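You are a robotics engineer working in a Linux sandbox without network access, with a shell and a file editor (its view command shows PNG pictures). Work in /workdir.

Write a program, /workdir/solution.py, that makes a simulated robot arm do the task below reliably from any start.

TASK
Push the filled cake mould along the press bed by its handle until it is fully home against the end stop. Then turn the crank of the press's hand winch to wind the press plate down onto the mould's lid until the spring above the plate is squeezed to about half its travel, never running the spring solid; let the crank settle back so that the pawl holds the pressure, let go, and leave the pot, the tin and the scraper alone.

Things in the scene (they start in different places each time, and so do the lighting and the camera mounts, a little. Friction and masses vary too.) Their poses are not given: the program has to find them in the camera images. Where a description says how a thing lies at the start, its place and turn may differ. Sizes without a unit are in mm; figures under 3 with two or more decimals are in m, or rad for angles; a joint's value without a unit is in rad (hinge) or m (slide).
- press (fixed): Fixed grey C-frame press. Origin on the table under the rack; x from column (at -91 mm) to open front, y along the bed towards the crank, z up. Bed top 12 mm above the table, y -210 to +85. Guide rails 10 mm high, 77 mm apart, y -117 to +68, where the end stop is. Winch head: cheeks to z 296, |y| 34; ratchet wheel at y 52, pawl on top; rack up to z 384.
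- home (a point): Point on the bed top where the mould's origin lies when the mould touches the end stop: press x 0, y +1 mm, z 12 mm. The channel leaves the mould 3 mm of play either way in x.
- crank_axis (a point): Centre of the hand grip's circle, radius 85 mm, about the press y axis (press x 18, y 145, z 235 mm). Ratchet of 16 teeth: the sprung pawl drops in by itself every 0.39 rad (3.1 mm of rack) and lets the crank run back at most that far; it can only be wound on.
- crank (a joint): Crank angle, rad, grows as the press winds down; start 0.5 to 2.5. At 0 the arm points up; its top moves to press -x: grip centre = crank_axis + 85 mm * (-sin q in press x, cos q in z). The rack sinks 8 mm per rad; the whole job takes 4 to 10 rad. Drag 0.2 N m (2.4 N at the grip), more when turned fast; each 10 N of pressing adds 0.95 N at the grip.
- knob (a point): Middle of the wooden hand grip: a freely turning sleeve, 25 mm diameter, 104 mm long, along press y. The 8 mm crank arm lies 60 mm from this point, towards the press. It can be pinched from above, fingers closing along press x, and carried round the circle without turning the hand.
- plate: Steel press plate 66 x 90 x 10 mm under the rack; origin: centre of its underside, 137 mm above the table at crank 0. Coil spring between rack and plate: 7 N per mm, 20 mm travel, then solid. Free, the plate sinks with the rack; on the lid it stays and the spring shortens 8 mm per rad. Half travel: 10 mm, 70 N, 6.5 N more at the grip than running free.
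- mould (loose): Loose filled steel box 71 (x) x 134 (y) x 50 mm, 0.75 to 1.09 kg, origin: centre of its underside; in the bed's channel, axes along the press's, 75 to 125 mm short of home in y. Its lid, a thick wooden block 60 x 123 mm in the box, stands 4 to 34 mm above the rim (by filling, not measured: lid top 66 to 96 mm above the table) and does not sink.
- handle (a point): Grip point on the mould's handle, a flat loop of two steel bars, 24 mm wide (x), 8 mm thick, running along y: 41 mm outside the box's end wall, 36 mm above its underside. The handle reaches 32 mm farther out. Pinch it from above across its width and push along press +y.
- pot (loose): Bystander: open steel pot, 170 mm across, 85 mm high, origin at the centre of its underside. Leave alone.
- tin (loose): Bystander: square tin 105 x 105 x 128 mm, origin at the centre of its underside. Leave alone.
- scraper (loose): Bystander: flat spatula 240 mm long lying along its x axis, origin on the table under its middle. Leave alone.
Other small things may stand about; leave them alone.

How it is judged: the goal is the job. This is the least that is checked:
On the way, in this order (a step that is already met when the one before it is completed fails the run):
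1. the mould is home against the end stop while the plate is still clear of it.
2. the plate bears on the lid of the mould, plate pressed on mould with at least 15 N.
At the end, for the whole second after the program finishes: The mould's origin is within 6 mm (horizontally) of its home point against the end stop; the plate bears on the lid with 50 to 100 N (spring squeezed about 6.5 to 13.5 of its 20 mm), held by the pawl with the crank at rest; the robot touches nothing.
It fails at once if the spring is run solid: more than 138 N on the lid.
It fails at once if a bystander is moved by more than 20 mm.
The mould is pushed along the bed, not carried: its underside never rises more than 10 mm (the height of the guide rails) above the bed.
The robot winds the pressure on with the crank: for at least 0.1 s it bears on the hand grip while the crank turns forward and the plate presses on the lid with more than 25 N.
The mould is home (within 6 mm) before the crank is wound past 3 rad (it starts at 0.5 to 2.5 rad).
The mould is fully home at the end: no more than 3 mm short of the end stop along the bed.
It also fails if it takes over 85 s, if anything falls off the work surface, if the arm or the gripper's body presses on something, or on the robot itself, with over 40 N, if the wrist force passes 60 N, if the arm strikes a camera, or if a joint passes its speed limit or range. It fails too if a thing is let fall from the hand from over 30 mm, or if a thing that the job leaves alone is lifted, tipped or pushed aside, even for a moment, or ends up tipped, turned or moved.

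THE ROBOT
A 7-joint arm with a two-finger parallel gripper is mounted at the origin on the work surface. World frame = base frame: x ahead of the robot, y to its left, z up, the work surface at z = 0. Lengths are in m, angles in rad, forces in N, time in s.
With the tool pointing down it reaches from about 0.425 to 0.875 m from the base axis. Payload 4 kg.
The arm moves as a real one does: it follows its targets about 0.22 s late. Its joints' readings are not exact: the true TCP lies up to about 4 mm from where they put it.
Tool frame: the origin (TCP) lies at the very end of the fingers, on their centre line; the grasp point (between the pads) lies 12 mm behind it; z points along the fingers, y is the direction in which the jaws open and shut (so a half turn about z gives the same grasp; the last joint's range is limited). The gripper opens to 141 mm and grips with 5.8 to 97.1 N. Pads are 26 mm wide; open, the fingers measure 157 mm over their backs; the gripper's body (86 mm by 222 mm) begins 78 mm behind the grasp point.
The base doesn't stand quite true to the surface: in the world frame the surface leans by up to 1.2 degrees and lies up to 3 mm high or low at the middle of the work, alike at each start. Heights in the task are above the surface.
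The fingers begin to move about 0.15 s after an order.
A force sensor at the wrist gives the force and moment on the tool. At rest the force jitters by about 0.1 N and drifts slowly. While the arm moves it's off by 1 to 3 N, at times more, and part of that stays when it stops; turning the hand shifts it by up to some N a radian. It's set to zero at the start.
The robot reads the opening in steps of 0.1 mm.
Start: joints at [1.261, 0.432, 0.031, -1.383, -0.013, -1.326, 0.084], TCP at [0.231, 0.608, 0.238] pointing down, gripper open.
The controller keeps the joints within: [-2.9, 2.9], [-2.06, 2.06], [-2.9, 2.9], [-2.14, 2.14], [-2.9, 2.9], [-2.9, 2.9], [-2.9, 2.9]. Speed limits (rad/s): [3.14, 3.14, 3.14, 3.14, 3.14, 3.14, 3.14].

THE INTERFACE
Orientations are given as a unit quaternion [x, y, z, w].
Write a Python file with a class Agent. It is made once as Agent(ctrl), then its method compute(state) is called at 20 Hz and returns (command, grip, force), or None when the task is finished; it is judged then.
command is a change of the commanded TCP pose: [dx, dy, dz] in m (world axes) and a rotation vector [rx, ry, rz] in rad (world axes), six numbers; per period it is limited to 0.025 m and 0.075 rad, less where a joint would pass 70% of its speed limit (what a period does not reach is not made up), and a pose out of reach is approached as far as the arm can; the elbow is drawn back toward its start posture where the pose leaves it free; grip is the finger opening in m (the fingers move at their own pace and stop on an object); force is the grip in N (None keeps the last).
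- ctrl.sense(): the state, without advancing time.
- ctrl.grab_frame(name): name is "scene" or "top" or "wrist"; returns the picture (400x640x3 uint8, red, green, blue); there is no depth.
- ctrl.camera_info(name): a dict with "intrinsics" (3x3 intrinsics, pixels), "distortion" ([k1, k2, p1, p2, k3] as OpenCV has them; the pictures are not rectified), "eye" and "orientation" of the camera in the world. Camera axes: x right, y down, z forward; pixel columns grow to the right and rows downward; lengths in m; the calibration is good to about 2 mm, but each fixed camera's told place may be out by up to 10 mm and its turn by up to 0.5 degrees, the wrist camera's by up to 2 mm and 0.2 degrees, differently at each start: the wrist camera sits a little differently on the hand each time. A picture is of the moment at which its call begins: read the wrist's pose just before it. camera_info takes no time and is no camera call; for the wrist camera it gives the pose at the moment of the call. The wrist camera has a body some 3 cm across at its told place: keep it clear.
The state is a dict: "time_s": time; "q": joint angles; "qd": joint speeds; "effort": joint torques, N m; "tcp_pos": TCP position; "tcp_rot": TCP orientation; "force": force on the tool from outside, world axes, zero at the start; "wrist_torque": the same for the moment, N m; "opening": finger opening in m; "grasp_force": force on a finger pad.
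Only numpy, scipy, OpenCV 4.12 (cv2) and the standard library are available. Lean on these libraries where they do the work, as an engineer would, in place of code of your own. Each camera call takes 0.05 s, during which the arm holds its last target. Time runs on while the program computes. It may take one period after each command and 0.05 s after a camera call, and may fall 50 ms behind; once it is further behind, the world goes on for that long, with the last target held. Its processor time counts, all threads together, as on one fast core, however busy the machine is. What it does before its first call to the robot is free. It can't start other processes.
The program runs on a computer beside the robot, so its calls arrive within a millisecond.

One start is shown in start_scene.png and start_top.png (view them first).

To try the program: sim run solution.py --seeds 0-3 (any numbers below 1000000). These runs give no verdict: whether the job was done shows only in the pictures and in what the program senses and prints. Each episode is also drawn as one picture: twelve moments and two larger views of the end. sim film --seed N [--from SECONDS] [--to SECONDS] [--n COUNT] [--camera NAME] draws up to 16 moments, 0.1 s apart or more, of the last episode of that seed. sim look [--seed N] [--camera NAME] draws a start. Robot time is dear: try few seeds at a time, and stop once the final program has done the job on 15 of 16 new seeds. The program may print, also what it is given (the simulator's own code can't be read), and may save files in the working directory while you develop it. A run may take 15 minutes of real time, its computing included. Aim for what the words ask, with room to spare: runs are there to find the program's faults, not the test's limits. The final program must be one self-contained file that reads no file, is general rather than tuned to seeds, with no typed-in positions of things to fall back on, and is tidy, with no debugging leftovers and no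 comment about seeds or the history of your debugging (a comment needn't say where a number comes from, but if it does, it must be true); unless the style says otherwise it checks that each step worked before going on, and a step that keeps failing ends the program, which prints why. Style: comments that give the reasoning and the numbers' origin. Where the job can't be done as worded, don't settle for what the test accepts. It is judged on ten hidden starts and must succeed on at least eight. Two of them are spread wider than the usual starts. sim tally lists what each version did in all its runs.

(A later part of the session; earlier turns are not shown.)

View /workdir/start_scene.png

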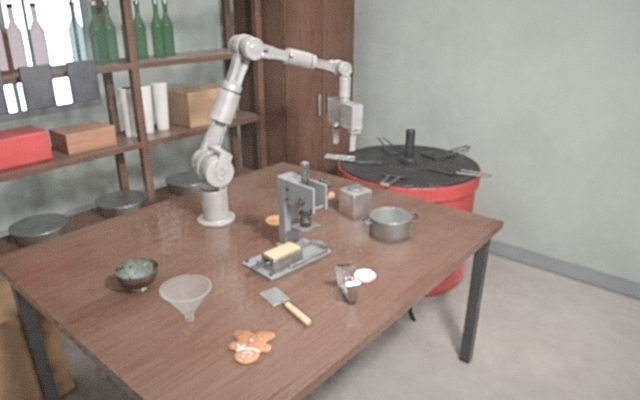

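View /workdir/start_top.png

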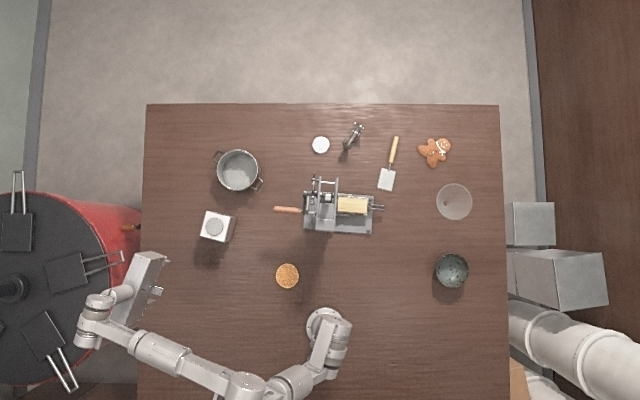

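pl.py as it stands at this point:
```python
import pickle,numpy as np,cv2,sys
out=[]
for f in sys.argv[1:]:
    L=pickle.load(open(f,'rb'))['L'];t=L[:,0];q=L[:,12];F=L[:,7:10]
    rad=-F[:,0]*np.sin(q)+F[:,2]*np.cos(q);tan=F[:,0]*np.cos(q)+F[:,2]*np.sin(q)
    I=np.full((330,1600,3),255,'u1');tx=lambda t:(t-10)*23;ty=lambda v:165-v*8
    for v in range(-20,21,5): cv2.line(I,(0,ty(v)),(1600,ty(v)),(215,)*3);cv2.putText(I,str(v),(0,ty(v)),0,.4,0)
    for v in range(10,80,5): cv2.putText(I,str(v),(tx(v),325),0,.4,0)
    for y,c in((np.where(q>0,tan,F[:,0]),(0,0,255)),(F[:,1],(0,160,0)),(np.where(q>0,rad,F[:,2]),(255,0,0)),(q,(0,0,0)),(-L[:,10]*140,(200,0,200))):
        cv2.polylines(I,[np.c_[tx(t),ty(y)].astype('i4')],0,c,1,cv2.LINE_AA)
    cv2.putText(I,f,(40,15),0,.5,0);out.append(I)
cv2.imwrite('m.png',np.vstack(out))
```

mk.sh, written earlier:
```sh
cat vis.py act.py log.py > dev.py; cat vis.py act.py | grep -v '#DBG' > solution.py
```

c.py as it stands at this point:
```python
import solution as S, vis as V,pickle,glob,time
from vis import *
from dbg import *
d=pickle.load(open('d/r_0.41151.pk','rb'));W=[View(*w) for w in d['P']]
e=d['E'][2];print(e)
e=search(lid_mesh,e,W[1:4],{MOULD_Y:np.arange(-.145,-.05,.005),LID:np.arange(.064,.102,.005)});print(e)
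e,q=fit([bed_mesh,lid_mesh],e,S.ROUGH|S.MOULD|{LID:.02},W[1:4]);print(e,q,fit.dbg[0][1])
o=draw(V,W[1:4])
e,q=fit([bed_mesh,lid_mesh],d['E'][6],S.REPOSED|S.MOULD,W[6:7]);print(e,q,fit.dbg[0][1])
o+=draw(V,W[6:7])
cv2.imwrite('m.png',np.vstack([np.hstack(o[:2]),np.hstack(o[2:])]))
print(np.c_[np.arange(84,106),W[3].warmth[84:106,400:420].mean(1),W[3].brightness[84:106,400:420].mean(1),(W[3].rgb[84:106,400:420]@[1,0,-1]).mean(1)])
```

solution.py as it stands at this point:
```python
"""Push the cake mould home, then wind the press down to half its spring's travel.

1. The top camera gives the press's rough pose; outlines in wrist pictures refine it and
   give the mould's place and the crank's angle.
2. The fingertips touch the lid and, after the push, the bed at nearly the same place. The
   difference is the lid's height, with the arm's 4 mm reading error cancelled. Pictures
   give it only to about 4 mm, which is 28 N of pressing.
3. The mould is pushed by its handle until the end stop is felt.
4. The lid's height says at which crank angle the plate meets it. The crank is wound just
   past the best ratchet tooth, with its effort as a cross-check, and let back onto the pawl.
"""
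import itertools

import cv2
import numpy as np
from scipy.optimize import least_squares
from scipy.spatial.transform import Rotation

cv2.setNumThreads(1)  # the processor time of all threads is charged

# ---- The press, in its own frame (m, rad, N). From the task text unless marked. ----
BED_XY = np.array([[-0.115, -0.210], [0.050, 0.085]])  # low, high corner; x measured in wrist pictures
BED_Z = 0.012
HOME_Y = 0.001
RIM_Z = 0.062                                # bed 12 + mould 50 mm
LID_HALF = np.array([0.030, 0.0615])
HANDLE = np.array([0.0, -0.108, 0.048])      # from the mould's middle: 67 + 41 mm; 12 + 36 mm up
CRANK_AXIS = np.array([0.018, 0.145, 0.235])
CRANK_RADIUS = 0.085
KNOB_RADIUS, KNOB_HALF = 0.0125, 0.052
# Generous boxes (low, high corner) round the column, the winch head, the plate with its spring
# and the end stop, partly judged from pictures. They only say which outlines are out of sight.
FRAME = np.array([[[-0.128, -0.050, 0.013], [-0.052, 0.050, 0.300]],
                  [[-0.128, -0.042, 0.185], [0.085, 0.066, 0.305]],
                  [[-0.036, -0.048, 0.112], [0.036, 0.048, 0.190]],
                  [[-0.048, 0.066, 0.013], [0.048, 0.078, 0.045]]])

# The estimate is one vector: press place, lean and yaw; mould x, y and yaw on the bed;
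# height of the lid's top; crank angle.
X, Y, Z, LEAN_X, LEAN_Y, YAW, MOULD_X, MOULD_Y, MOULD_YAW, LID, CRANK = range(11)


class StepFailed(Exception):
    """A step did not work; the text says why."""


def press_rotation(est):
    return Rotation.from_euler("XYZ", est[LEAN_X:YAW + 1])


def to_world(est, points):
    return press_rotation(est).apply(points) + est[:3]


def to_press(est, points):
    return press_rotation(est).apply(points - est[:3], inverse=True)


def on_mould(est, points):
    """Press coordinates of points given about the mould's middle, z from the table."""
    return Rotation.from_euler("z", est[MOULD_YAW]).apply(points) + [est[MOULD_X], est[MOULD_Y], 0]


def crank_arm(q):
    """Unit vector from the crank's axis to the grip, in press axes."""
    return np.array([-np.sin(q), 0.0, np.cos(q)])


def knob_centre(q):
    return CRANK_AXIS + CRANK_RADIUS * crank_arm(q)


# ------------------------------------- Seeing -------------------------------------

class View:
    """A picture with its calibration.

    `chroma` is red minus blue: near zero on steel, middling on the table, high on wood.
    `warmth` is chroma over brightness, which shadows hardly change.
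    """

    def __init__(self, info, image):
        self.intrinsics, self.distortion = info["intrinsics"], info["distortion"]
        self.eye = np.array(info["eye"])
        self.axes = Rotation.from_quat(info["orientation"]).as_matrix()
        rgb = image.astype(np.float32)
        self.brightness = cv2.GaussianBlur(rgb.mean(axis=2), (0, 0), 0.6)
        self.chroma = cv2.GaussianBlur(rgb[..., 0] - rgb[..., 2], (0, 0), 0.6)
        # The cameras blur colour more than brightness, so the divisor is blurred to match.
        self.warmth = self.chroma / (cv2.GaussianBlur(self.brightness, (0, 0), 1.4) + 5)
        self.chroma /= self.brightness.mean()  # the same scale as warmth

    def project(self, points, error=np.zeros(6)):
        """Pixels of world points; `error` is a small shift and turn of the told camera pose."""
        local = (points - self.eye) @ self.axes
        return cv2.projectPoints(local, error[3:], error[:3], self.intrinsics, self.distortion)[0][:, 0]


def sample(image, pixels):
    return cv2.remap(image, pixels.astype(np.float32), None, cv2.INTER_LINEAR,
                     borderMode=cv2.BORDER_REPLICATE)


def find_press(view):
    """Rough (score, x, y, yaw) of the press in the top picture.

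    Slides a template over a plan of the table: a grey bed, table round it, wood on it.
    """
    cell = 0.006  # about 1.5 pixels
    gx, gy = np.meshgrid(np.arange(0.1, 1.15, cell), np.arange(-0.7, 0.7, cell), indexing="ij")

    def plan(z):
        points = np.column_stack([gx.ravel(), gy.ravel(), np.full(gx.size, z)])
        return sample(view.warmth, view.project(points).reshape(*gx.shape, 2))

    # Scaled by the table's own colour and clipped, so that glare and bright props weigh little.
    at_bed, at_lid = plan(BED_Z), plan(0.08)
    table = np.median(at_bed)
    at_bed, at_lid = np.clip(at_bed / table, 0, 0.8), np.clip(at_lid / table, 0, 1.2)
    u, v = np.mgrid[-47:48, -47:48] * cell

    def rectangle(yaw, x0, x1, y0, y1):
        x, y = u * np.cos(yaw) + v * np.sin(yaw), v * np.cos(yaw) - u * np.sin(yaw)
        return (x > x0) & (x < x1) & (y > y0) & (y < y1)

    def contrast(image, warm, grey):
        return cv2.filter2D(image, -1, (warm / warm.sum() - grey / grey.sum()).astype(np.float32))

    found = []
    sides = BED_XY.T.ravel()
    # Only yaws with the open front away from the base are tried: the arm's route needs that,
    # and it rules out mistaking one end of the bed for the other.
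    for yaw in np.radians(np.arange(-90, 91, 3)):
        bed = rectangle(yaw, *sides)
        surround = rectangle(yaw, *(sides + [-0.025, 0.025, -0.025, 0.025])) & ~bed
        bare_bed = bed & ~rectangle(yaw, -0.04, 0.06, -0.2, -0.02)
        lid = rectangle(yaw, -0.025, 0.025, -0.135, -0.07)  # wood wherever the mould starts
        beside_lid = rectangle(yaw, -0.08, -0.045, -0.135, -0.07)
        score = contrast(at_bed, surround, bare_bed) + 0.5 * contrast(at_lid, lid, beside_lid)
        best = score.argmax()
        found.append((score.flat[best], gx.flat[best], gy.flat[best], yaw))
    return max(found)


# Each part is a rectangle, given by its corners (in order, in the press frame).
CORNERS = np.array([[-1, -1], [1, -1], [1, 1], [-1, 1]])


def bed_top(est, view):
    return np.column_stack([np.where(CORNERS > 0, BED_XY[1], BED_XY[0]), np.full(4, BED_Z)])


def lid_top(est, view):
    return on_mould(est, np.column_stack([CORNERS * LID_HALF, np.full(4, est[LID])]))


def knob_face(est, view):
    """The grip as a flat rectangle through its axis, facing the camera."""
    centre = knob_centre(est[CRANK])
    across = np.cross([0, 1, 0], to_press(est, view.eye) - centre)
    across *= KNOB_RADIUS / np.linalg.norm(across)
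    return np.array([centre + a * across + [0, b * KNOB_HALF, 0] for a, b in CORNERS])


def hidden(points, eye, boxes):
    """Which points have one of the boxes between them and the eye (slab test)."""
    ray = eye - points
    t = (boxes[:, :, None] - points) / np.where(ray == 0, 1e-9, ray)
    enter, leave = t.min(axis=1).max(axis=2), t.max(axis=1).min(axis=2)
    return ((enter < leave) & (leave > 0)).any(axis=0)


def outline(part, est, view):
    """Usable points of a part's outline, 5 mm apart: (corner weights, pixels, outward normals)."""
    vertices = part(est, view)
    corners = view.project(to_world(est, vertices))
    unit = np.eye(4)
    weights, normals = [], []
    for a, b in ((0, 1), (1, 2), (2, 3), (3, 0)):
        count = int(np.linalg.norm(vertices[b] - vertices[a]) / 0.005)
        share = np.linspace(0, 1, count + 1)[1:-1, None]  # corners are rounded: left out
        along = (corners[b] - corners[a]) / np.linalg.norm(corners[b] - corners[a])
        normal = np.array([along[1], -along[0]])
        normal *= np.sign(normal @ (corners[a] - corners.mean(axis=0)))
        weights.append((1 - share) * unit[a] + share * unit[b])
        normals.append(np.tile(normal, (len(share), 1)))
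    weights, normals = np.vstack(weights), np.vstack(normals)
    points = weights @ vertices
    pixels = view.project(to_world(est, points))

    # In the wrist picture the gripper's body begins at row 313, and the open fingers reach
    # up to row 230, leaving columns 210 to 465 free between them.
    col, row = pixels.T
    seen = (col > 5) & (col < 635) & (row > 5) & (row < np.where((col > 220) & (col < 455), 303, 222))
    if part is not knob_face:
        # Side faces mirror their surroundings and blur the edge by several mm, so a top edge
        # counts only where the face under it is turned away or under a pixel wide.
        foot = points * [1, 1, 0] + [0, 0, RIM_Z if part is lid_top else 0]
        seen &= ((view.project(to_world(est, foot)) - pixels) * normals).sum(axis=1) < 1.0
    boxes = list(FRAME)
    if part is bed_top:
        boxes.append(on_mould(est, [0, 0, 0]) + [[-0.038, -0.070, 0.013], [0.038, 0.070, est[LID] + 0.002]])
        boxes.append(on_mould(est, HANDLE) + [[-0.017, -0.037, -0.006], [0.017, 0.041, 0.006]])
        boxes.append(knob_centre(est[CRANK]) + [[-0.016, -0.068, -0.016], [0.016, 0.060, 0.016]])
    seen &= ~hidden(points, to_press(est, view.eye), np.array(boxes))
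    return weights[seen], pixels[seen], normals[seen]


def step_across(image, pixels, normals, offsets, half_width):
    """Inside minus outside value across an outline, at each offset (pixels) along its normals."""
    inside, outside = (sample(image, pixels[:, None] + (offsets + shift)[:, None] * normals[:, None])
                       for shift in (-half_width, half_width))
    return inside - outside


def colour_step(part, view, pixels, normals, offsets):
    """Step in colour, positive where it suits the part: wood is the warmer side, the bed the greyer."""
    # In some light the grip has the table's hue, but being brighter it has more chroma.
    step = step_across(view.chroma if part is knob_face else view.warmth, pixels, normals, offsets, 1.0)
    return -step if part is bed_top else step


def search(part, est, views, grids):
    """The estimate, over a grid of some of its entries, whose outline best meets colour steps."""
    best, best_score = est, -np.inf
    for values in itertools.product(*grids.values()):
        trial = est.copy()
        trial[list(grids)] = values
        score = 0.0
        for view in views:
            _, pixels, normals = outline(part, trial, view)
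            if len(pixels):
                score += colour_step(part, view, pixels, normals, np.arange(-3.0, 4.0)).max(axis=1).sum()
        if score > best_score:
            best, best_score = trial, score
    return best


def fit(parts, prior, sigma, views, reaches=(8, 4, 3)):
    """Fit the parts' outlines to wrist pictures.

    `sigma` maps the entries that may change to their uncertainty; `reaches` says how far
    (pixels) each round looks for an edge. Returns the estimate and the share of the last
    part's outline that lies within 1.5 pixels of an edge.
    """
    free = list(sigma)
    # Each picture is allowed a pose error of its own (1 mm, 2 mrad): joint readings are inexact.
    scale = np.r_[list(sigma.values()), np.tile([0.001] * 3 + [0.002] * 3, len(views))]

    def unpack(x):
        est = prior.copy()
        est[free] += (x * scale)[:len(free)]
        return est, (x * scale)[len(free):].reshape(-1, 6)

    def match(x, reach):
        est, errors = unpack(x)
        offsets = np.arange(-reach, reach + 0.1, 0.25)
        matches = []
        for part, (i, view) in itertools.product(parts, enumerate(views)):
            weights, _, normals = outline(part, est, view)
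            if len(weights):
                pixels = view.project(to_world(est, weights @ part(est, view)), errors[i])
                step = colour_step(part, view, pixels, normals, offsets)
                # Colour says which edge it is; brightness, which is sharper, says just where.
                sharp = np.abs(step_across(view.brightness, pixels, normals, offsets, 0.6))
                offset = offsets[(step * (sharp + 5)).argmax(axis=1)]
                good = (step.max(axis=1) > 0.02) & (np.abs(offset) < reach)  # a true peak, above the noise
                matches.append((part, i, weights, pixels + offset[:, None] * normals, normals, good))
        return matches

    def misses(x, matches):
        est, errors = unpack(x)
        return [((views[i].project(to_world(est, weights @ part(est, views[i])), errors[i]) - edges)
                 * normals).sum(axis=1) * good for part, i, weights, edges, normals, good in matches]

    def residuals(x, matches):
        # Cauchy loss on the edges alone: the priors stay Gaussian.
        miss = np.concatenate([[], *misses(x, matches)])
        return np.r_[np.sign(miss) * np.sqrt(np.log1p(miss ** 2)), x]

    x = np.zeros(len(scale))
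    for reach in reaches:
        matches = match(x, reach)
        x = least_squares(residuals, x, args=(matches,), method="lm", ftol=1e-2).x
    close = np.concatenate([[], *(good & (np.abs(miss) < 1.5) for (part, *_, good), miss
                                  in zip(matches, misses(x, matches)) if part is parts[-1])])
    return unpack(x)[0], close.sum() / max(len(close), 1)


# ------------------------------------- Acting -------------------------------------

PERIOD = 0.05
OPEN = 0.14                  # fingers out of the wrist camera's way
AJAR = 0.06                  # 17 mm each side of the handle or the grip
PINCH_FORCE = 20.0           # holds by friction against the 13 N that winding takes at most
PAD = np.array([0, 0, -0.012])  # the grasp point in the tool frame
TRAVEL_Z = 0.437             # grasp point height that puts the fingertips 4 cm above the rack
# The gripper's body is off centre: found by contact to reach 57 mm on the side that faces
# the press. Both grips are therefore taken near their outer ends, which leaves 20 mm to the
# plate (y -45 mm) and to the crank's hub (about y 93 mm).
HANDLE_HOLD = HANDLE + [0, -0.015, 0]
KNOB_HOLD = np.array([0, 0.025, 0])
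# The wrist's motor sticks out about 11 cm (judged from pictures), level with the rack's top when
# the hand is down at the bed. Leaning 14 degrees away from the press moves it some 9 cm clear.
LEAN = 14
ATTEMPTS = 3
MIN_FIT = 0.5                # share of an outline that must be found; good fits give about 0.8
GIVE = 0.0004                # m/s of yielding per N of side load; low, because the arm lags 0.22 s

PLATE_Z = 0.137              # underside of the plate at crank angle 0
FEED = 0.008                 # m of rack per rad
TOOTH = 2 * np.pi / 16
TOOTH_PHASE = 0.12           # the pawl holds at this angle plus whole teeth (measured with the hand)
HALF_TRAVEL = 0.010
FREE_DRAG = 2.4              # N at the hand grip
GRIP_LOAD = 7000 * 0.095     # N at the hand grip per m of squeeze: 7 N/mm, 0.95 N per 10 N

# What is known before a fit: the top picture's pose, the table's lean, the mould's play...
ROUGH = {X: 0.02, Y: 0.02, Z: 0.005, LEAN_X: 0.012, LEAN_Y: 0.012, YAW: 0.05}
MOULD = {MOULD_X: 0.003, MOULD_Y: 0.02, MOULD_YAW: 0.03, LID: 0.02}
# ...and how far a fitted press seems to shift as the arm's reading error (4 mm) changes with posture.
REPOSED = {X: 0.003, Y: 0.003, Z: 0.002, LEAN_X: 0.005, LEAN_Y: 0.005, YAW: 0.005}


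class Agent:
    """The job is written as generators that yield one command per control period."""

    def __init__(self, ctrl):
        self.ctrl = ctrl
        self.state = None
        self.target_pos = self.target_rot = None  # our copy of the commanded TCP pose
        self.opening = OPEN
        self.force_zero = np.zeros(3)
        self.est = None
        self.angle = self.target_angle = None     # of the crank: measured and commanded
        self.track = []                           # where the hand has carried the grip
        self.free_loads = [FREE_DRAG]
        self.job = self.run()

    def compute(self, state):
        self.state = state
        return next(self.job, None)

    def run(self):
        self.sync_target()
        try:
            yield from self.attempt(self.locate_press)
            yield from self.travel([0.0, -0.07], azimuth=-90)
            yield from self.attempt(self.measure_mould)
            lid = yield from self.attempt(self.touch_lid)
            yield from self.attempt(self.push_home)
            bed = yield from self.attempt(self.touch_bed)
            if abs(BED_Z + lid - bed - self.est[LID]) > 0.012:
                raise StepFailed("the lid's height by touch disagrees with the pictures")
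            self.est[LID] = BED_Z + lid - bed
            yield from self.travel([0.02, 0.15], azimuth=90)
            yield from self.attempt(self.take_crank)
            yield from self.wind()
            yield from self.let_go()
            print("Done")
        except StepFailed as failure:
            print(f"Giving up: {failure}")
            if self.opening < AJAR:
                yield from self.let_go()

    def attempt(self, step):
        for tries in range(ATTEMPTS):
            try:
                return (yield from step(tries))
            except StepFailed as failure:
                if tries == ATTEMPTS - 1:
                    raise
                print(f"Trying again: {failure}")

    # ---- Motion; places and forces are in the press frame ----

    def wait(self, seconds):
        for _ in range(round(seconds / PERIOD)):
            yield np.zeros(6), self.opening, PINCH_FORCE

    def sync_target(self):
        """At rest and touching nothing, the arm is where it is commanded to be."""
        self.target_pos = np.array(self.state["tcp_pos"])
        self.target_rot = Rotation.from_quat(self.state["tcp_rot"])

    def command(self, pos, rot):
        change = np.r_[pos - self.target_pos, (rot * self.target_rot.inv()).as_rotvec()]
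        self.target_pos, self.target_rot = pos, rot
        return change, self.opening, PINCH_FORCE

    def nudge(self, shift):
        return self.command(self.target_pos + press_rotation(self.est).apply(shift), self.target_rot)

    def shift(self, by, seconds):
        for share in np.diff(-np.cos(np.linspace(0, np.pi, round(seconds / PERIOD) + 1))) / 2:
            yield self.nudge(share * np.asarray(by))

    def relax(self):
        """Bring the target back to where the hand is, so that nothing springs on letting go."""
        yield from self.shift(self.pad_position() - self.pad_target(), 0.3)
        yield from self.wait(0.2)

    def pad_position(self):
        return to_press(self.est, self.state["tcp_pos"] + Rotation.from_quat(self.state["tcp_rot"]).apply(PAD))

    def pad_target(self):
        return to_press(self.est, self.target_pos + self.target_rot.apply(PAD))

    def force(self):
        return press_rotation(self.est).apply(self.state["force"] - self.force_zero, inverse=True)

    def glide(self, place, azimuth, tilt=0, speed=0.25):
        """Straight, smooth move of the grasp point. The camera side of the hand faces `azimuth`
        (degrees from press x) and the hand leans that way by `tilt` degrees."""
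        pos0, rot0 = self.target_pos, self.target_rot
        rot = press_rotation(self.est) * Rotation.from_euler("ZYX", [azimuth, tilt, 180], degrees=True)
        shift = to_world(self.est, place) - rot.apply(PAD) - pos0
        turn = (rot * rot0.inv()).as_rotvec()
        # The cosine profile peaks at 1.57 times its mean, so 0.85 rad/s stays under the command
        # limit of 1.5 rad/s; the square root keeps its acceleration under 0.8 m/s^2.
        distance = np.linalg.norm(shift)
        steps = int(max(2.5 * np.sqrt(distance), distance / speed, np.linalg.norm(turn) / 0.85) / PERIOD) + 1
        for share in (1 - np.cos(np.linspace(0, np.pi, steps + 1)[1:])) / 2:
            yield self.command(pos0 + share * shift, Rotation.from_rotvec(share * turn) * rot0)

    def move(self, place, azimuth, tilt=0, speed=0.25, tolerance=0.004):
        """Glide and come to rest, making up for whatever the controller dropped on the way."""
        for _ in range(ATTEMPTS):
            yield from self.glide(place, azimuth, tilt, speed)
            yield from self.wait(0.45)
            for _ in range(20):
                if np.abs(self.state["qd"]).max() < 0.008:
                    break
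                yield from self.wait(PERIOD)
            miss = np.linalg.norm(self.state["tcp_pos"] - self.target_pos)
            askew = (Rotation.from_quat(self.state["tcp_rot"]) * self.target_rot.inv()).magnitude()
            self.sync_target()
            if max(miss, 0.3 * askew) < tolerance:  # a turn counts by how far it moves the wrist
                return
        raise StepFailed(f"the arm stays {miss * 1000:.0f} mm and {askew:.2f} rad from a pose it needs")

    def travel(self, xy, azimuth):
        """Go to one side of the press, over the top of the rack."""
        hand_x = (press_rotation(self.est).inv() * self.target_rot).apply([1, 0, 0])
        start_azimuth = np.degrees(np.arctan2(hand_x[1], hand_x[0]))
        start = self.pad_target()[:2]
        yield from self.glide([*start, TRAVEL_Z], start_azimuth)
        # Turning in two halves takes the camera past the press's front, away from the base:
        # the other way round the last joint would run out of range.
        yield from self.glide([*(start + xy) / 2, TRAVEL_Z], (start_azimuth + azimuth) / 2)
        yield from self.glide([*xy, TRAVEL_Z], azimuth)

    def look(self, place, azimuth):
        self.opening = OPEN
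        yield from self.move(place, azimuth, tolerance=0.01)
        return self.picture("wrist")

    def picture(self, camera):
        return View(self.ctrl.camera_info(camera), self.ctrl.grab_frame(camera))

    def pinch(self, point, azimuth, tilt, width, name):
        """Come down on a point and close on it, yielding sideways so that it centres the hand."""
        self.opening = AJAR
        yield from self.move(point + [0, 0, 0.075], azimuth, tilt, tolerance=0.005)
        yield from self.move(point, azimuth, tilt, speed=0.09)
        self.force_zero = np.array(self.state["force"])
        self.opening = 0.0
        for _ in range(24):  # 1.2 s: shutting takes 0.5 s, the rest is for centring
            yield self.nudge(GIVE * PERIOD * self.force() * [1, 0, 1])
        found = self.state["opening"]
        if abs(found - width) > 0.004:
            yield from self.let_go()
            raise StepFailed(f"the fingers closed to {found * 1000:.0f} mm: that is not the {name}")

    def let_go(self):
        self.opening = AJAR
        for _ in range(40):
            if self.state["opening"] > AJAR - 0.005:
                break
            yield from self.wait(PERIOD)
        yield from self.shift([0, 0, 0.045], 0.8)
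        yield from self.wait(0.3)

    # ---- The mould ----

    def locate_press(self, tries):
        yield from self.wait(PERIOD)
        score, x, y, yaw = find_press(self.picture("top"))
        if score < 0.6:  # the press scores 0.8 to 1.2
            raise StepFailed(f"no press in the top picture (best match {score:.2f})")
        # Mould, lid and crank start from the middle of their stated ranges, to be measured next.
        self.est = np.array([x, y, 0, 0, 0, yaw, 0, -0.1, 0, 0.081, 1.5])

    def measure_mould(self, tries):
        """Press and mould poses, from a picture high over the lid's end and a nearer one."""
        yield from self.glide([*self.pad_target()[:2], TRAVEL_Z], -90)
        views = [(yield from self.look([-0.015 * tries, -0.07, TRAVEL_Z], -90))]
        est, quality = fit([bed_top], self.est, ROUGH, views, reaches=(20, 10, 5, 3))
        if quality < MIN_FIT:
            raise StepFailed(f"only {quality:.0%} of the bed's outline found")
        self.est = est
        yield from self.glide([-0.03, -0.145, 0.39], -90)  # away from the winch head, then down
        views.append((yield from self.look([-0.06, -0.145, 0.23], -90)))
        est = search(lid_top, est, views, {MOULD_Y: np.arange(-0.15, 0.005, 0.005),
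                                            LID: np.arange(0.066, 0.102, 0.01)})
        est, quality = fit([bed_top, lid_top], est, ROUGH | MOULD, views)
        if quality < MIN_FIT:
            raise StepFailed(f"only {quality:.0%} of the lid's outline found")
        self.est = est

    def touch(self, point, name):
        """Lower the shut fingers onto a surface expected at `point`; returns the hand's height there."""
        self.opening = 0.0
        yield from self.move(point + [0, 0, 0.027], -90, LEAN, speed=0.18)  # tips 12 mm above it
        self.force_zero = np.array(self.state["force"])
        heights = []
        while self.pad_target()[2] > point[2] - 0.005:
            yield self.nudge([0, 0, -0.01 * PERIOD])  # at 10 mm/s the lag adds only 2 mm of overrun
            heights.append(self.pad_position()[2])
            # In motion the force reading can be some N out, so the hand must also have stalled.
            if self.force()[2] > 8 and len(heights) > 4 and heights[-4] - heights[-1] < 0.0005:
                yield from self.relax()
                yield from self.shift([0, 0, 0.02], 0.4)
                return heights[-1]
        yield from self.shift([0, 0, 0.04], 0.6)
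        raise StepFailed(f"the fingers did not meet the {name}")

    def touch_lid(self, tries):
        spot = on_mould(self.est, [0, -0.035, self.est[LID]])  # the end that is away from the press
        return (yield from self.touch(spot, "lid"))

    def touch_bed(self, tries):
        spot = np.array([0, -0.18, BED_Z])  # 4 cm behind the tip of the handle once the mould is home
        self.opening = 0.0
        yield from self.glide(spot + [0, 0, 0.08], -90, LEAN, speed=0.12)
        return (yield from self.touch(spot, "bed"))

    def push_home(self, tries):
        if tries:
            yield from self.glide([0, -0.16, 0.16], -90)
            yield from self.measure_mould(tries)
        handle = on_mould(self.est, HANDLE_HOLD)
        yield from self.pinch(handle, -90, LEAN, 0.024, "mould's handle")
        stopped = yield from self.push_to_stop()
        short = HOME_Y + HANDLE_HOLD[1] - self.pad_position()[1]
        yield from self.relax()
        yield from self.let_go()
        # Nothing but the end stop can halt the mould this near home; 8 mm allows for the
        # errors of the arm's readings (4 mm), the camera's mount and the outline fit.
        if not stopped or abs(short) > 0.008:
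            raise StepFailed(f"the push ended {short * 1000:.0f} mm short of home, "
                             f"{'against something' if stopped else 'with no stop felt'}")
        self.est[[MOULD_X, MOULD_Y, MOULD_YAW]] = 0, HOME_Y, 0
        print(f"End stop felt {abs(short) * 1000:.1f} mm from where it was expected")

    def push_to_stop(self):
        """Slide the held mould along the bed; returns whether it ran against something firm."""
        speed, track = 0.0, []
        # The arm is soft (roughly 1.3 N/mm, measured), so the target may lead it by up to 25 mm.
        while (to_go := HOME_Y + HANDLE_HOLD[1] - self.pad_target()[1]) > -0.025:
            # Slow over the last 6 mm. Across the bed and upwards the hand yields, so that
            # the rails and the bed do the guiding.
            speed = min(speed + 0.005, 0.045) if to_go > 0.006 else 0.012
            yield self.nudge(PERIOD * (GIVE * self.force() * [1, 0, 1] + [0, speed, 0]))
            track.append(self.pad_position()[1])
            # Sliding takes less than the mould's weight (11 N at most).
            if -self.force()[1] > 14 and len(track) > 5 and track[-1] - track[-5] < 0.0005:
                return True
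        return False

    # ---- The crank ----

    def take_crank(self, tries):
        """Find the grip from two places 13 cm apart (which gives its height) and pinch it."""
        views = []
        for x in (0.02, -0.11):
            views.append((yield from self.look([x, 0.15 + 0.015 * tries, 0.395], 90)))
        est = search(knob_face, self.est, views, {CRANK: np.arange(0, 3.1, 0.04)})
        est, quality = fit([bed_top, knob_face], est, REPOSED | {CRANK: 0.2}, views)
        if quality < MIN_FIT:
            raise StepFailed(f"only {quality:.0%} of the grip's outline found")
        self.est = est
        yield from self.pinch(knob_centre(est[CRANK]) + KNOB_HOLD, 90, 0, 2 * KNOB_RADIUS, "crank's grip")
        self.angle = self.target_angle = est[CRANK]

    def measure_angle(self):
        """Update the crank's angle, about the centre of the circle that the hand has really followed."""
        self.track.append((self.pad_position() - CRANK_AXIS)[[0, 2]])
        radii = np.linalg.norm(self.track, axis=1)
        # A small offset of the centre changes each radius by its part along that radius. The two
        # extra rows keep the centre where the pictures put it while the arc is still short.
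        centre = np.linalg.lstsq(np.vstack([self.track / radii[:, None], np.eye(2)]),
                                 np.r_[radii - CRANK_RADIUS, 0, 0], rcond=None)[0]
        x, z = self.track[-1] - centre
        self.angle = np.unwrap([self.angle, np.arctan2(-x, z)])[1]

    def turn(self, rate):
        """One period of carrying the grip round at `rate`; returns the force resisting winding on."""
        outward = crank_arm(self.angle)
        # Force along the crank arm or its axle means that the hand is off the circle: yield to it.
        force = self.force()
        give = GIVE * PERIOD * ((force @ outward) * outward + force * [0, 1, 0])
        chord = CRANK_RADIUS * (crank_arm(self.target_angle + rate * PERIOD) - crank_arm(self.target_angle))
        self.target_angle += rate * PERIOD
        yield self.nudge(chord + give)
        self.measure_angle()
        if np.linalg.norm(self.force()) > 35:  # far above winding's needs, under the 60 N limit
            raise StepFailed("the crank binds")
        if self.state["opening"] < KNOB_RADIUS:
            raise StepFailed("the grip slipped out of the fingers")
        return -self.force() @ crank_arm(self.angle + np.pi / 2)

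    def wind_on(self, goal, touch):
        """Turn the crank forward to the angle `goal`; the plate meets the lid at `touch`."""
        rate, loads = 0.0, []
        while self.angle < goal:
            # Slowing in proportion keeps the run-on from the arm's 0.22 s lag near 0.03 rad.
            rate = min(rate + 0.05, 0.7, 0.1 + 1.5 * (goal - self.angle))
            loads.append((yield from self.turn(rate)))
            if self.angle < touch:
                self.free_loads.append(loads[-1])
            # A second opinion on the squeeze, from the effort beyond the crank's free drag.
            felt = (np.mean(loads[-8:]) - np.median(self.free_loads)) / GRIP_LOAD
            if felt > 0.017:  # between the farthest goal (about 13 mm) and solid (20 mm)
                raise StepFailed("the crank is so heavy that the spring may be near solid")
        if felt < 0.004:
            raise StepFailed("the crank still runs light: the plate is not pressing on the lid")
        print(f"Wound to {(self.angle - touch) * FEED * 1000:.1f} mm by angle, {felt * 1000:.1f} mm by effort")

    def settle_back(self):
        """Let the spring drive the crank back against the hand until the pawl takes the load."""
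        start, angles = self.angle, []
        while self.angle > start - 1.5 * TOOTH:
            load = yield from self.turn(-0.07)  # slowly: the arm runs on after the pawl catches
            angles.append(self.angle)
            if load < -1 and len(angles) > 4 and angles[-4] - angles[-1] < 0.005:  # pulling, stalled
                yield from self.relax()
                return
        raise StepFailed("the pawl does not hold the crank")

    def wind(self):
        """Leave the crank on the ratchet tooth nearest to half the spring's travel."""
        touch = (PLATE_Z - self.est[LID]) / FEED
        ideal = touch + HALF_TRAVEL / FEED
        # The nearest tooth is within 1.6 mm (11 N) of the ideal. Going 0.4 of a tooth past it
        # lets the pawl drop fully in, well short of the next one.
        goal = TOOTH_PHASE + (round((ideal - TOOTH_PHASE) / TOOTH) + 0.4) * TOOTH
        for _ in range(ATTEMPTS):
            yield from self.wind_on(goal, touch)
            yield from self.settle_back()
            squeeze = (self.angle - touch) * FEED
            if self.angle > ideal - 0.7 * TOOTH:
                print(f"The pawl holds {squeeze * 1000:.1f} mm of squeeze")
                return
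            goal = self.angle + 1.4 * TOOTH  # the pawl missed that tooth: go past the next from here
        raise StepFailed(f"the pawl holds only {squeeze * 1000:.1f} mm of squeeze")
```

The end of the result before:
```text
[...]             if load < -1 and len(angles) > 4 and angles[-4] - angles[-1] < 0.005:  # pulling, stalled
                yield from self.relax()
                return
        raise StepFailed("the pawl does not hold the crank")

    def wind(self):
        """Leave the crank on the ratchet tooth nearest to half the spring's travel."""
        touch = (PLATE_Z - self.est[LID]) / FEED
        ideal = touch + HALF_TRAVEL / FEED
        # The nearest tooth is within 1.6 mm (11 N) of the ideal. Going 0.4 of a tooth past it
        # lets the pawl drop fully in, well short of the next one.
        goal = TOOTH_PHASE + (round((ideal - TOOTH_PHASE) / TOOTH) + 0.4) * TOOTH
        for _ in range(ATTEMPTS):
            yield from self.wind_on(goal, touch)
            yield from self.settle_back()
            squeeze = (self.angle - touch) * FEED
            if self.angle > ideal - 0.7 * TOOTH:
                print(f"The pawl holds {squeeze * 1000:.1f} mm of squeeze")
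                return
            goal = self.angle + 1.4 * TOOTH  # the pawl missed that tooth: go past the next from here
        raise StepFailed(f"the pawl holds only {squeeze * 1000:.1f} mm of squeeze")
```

```bash
cd /workdir; python3 - <<'E'
def rep(a,b):
    global s
    assert a in s,a
    s=s.replace(a,b)
s=open('vis.py').read()
rep("the bed at nearly the same place.","the bed close to that place.")
open('vis.py','w').write(s)
s=open('act.py').read()
rep("        if tries:\n","        if tries and self.est[MOULD_Y] < -0.05:  # nearer home the press hides too much of the lid\n")
rep('''        yield from self.relax()
        yield from self.let_go()
''','''        self.est[[MOULD_X, MOULD_Y, MOULD_YAW]] = 0, HOME_Y - max(short, 0), 0
        yield from self.relax()
        yield from self.let_go()
''')
rep("        self.est[[MOULD_X, MOULD_Y, MOULD_YAW]] = 0, HOME_Y, 0\n","")
rep("tolerance=0.004","tolerance=0.005");rep("azimuth, tilt, tolerance=0.005)","azimuth, tilt)")
rep('''on the way."""''','''on the way.

        The tolerance is loose because the arm commonly comes to rest a few mm off its target.
        """''')
rep("keeps the run-on from the arm's 0.22 s lag near 0.03 rad.","to 0.1 rad/s keeps the run-on from the arm's lag well under a tooth.")
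rep("                                            LID: np","                                           LID: np")
open('act.py','w').write(s)
E
sh mk.sh; python3 -c "import solution" && sim run solution.py --seeds 200-203 && sim run solution.py --seeds 204-207
```

```text
seed 200: ran (60.8 s, 0.65 s of it while the program computed)
  peaks (forces smoothed over 0.04 s; joint_speed as a share of its limit): {'wrist_N': 21.66, 'joint_speed': 0.34}
  printed:
    End stop felt 0.2 mm from where it was expected
    Wound to 10.7 mm by angle, 10.7 mm by effort
    The pawl holds 9.4 mm of squeeze
    Done
seed 201: ran (62.9 s, 0.55 s of it while the program computed)
  peaks (forces smoothed over 0.04 s; joint_speed as a share of its limit): {'wrist_N': 27.23, 'joint_speed': 0.34}
  printed:
    End stop felt 0.9 mm from where it was expected
    Wound to 11.5 mm by angle, 10.9 mm by effort
    Giving up: the grip slipped out of the fingers
seed 202: ran (64.33 s, 0.58 s of it while the program computed)
  peaks (forces smoothed over 0.04 s; joint_speed as a share of its limit): {'wrist_N': 20.99, 'joint_speed': 0.34}
  printed:
    End stop felt 0.7 mm from where it was expected
    Wound to 9.9 mm by angle, 9.7 mm by effort
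    The pawl holds 8.5 mm of squeeze
    Done
seed 203: ran (60.29 s, 0.59 s of it while the program computed)
  peaks (forces smoothed over 0.04 s; joint_speed as a share of its limit): {'wrist_N': 23.54, 'joint_speed': 0.34}
  printed:
    End stop felt 0.9 mm from where it was expected
    Wound to 12.0 mm by angle, 11.8 mm by effort
    The pawl holds 10.7 mm of squeeze
    Done
seed 200 drawn, picture: /workdir/pics/film_23_200.png
seed 201 drawn, picture: /workdir/pics/film_23_201.png
seed 202 drawn, picture: /workdir/pics/film_23_202.png
seed 203 drawn, picture: /workdir/pics/film_23_203.png
4 run
seed 204: ran (63.62 s, 0.57 s of it while the program computed)
  peaks (forces smoothed over 0.04 s; joint_speed as a share of its limit): {'wrist_N': 27.78, 'joint_speed': 0.33}
  printed:
    End stop felt 0.2 mm from where it was expected
    Wound to 9.9 mm by angle, 9.0 mm by effort
    Giving up: the grip slipped out of the fingers
seed 205: ran (62.05 s, 0.55 s of it while the program computed)
  peaks (forces smoothed over 0.04 s; joint_speed as a share of its limit): {'wrist_N': 26.08, 'joint_speed': 0.34}
  printed:
    End stop felt 2.4 mm from where it was expected
    Wound to 10.1 mm by angle, 10.0 mm by effort
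    The pawl holds 8.7 mm of squeeze
    Done
seed 206: ran (60.71 s, 0.56 s of it while the program computed)
  peaks (forces smoothed over 0.04 s; joint_speed as a share of its limit): {'wrist_N': 15.22, 'joint_speed': 0.35}
  printed:
    End stop felt 1.2 mm from where it was expected
    Wound to 11.2 mm by angle, 10.3 mm by effort
    The pawl holds 9.9 mm of squeeze
    Done
seed 207: ran (63.91 s, 0.61 s of it while the program computed)
  peaks (forces smoothed over 0.04 s; joint_speed as a share of its limit): {'wrist_N': 37.5, 'joint_speed': 0.33}
  printed:
    End stop felt 0.1 mm from where it was expected
    Wound to 12.0 mm by angle, 11.2 mm by effort
    Giving up: the crank binds
seed 204 drawn, picture: /workdir/pics/film_27_204.png
seed 205 drawn, picture: /workdir/pics/film_27_205.png
seed 206 drawn, picture: /workdir/pics/film_27_206.png
seed 207 drawn, picture: /workdir/pics/film_27_207.png
4 run
```

```bash
cd /workdir; rm d/r_*; sim run dev.py --seeds 201,207 | grep -E "seed|peak |Giving|crank|/d/"; python3 pl.py d/r_*; python3 -c "
import pickle,glob,numpy as np
np.set_printoptions(precision=2,suppress=True,linewidth=200)
for f in glob.glob('d/r_*'):
  L=pickle.load(open(f,'rb'))['L'];L=L[np.argmax(L[:,13]):][:,:14];q=L[:,12];F=L[:,7:10]
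  print(f);print(np.c_[L*[1,*[1000]*6,1,1,1,1000,1,1,1],F[:,0]*np.cos(q)+F[:,2]*np.sin(q)][40:-20:3])"
```

View /workdir/m.png

```text
seed 201: ran (62.9 s, 0.55 s of it while the program computed)
    crank [ 0.6462 -0.0353 -0.0008  0.0101 -0.0065 -0.3454  0.      0.001   0.      0.0803  2.2667] 0.7888888888888889
    peak 7.091384430294605 8.523760348352695 8.524326664595543 geo 11.463537874407507 felt 10.853003114320353 3.2584101849137177
    Giving up: the grip slipped out of the fingers
    /workdir/d/r_0.43319.pk
seed 207: ran (63.91 s, 0.61 s of it while the program computed)
    crank [ 0.4561 -0.1271  0.0005 -0.0072  0.0001 -0.5218  0.      0.0009  0.      0.0807  1.7889] 0.7222222222222222
    peak 7.032431038349784 8.523760348352695 8.532183331995059 geo 11.998018349162201 felt 11.174629181426708 3.0048978003352715
    Giving up: the crank binds
    /workdir/d/r_0.44342.pk
seed 201 drawn, picture: /workdir/pics/film_29_201.png
seed 207 drawn, picture: /workdir/pics/film_29_207.png
d/r_0.44342.pk
[[ 58.46 -50.88 170.18 188.77 -46.77 169.24 167.8    0.66  -1.04   6.73  24.63  19.99   8.48   8.47   5.08]
 [ 58.61 -51.36 170.18 189.48 -47.08 169.18 168.68   0.46  -1.03   6.22  24.63  19.99   8.47   8.46   4.82]
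 [ 58.76 -51.88 170.18 190.26 -47.39 169.13 169.54   0.53  -0.92   5.86  24.63  19.99   8.46   8.45   4.53]
 [ 58.91 -52.39 170.17 191.05 -47.71 169.07 170.4    0.35  -0.86   5.46  24.63  19.99   8.44   8.44   4.34]
 [ 59.06 -52.9  170.17 191.84 -48.02 169.05 171.27   0.5   -0.24   5.57  24.63  19.99   8.43   8.43   4.39]
 [ 59.21 -53.4  170.17 192.64 -48.34 169.03 172.13   0.29  -0.29   5.47  24.63  19.99   8.42   8.42   4.46]
 [ 59.36 -53.87 170.17 193.42 -48.66 169.02 172.98   0.05  -0.08   5.19  24.63  19.99   8.41   8.41   4.38]
 [ 59.51 -54.1  170.21 194.23 -49.09 169.01 173.76  -2.53  -0.95   3.44  24.63  19.99   8.4    8.4    4.25]
 [ 59.66 -54.42 170.29 195.14 -49.68 168.91 174.45  -5.25  -2.31   1.65  24.63  20.     8.39   8.39   4.1 ]
 [ 59.81 -54.89 170.29 195.9  -50.31 168.78 175.11  -4.85  -2.21   1.    24.63  20.01   8.38   8.37   3.3 ]
 [ 59.96 -55.17 170.27 196.37 -50.98 168.66 175.76  -4.32  -1.89  -1.96  24.63  20.     8.37   8.36   0.45]
 [ 60.11 -55.35 170.26 196.88 -51.75 168.56 176.35  -5.01  -1.67  -6.27  24.63  20.01   8.37   8.35  -3.  ]
 [ 60.26 -55.55 170.24 197.32 -52.62 168.5  176.88  -4.88  -0.67  -9.71  24.63  20.01   8.36   8.34  -6.11]
 [ 60.41 -55.74 170.21 197.88 -53.57 168.47 177.38  -4.82  -0.01 -14.49  24.63  20.     8.36   8.33 -10.39]
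 [ 60.56 -56.   170.21 198.46 -54.63 168.48 177.82  -4.66   0.28 -19.1   24.63  19.99   8.35   8.32 -14.61]
 [ 60.71 -56.28 170.18 199.14 -55.83 168.51 178.19  -4.7    0.48 -24.91  24.63  19.99   8.34   8.31 -19.85]
 [ 60.86 -56.59 170.17 199.98 -57.12 168.59 178.53  -3.79   1.91 -30.68  24.63  20.     8.33   8.3  -25.56]
 [ 61.01 -56.88 170.07 200.88 -58.46 168.77 178.86  -2.73   3.16 -34.17  24.63  20.     8.32   8.29 -29.35]
 [ 61.16 -57.1  170.04 201.42 -58.46 168.77 178.86  -2.93   3.   -36.21  24.63  20.     8.31   8.29 -31.13]
 [ 61.31 -52.71 168.02 208.57 -58.46 168.77 178.86   0.46  -0.13   1.21  33.44   0.     8.31   8.29   0.88]
 [ 61.46 -51.35 164.53 208.73 -58.46 168.77 178.86   0.53  -0.55   0.03  54.03   0.     8.31   8.29  -0.21]
 [ 61.61 -54.79 168.42 207.95 -58.46 168.77 182.65   0.02   0.77   0.19  59.74   0.     8.31   8.29   0.16]]
d/r_0.43319.pk
[[ 56.05 -50.65 170.52 185.7  -49.74 172.87 165.4   -0.76   0.1    6.35  24.63  20.01   8.5    8.48   5.53]
 [ 56.2  -51.18 170.53 186.42 -50.11 172.87 166.24  -0.59   0.07   6.08  24.63  20.01   8.49   8.47   5.25]
 [ 56.35 -51.68 170.55 187.15 -50.48 172.88 167.07  -0.72   0.1    5.71  24.63  20.01   8.48   8.46   5.06]
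 [ 56.5  -52.13 170.57 187.78 -50.86 172.89 167.9   -0.59  -0.02   5.27  24.63  20.01   8.47   8.45   4.64]
 [ 56.65 -52.61 170.58 188.5  -51.23 172.89 168.72  -0.68  -0.05   5.13  24.63  20.01   8.46   8.44   4.61]
 [ 56.8  -53.1  170.59 189.26 -51.61 172.89 169.55  -0.57   0.06   5.09  24.63  20.01   8.45   8.43   4.54]
 [ 56.95 -53.58 170.61 190.   -51.98 172.89 170.37  -0.78   0.08   4.6   24.63  20.01   8.44   8.42   4.28]
 [ 57.1  -54.05 170.62 190.75 -52.37 172.89 171.18  -0.94  -0.08   4.5   24.63  20.01   8.43   8.41   4.29]
 [ 57.25 -54.52 170.7  191.78 -52.81 172.84 171.96  -2.67  -1.22   3.23  24.63  20.     8.41   8.4    4.15]
 [ 57.4  -54.93 170.78 192.78 -53.38 172.71 172.66  -4.43  -2.52   2.04  24.63  20.     8.4    8.39   4.05]
 [ 57.55 -55.38 170.81 193.63 -54.   172.55 173.32  -5.37  -2.71   1.81  24.63  20.     8.39   8.37   4.29]
 [ 57.7  -55.77 170.83 194.35 -54.66 172.37 173.97  -4.94  -3.01  -0.46  24.63  20.     8.38   8.36   2.08]
 [ 57.85 -55.96 170.82 194.75 -55.36 172.21 174.6   -4.67  -2.68  -3.34  24.63  20.     8.37   8.35  -0.58]
 [ 58.   -56.17 170.83 195.16 -56.12 172.05 175.2   -4.44  -2.84  -6.    24.63  20.     8.37   8.34  -3.04]
 [ 58.15 -56.44 170.83 195.7  -56.94 171.87 175.76  -3.66  -3.   -10.39  24.63  20.     8.36   8.33  -7.3 ]
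 [ 58.3  -56.99 170.8  196.44 -57.78 171.71 176.32  -0.98  -2.51 -15.37  24.63  20.01   8.35   8.32 -13.05]
 [ 58.45 -57.44 170.78 197.1  -58.62 171.56 176.88   1.09  -2.44 -20.36  24.63  20.03   8.34   8.31 -18.5 ]
 [ 58.6  -57.77 170.84 197.79 -59.5  171.37 177.43   1.91  -3.41 -23.68  24.63  20.01   8.33   8.3  -21.9 ]
 [ 58.75 -58.   170.88 198.54 -60.4  171.16 177.97   2.67  -3.71 -26.84  24.63  19.99   8.32   8.29 -25.15]
 [ 58.9  -58.19 170.88 200.09 -61.23 170.93 178.55   4.2   -3.88 -26.31  24.63  19.99   8.31   8.28 -25.5 ]
 [ 59.05 -58.28 170.86 201.96 -61.94 170.74 179.21   5.25  -2.9  -25.1   24.63  19.99   8.28   8.27 -25.  ]
 [ 59.2  -58.36 170.83 203.32 -62.54 170.59 179.92   6.11  -2.27 -23.98  24.63  19.99   8.27   8.26 -24.41]
 [ 59.35 -58.45 170.82 204.5  -63.07 170.46 180.66   6.97  -1.93 -23.33  24.63  20.     8.26   8.25 -24.2 ]
 [ 59.5  -58.64 170.81 205.22 -63.54 170.35 181.43   7.63  -1.63 -24.73  24.51  19.98   8.25   8.24 -25.77]
 [ 59.65 -58.69 170.77 206.46 -63.97 170.24 182.22   6.66  -1.88 -20.16  24.04  18.78   8.23   8.23 -21.19]
 [ 59.8  -58.13 170.75 209.43 -64.24 170.19 183.07   5.84  -0.27  -8.1   20.94  16.11   8.2    8.22  -9.61]
 [ 59.95 -58.73 170.92 214.94 -64.21 170.16 183.39   0.87  -0.94   7.69   1.79   4.66   8.14   8.21   7.13]
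 [ 60.1  -62.14 171.05 215.37 -64.21 170.16 183.39  -0.78  -2.73   6.75   3.57   3.78   8.14   8.21   6.69]
 [ 60.25 -63.32 172.15 214.88 -64.21 170.16 183.39  -0.39   0.2   -0.17  22.73   0.     8.14   8.21  -0.05]
 [ 60.4  -63.74 171.89 213.89 -64.21 170.16 183.39  -0.    -0.34  -0.2   44.03   0.     8.14   8.21  -0.19]
 [ 60.55 -64.44 171.41 210.36 -64.21 170.16 185.11   0.23  -0.6   -0.48  58.91   0.     8.14   8.21  -0.53]]
```

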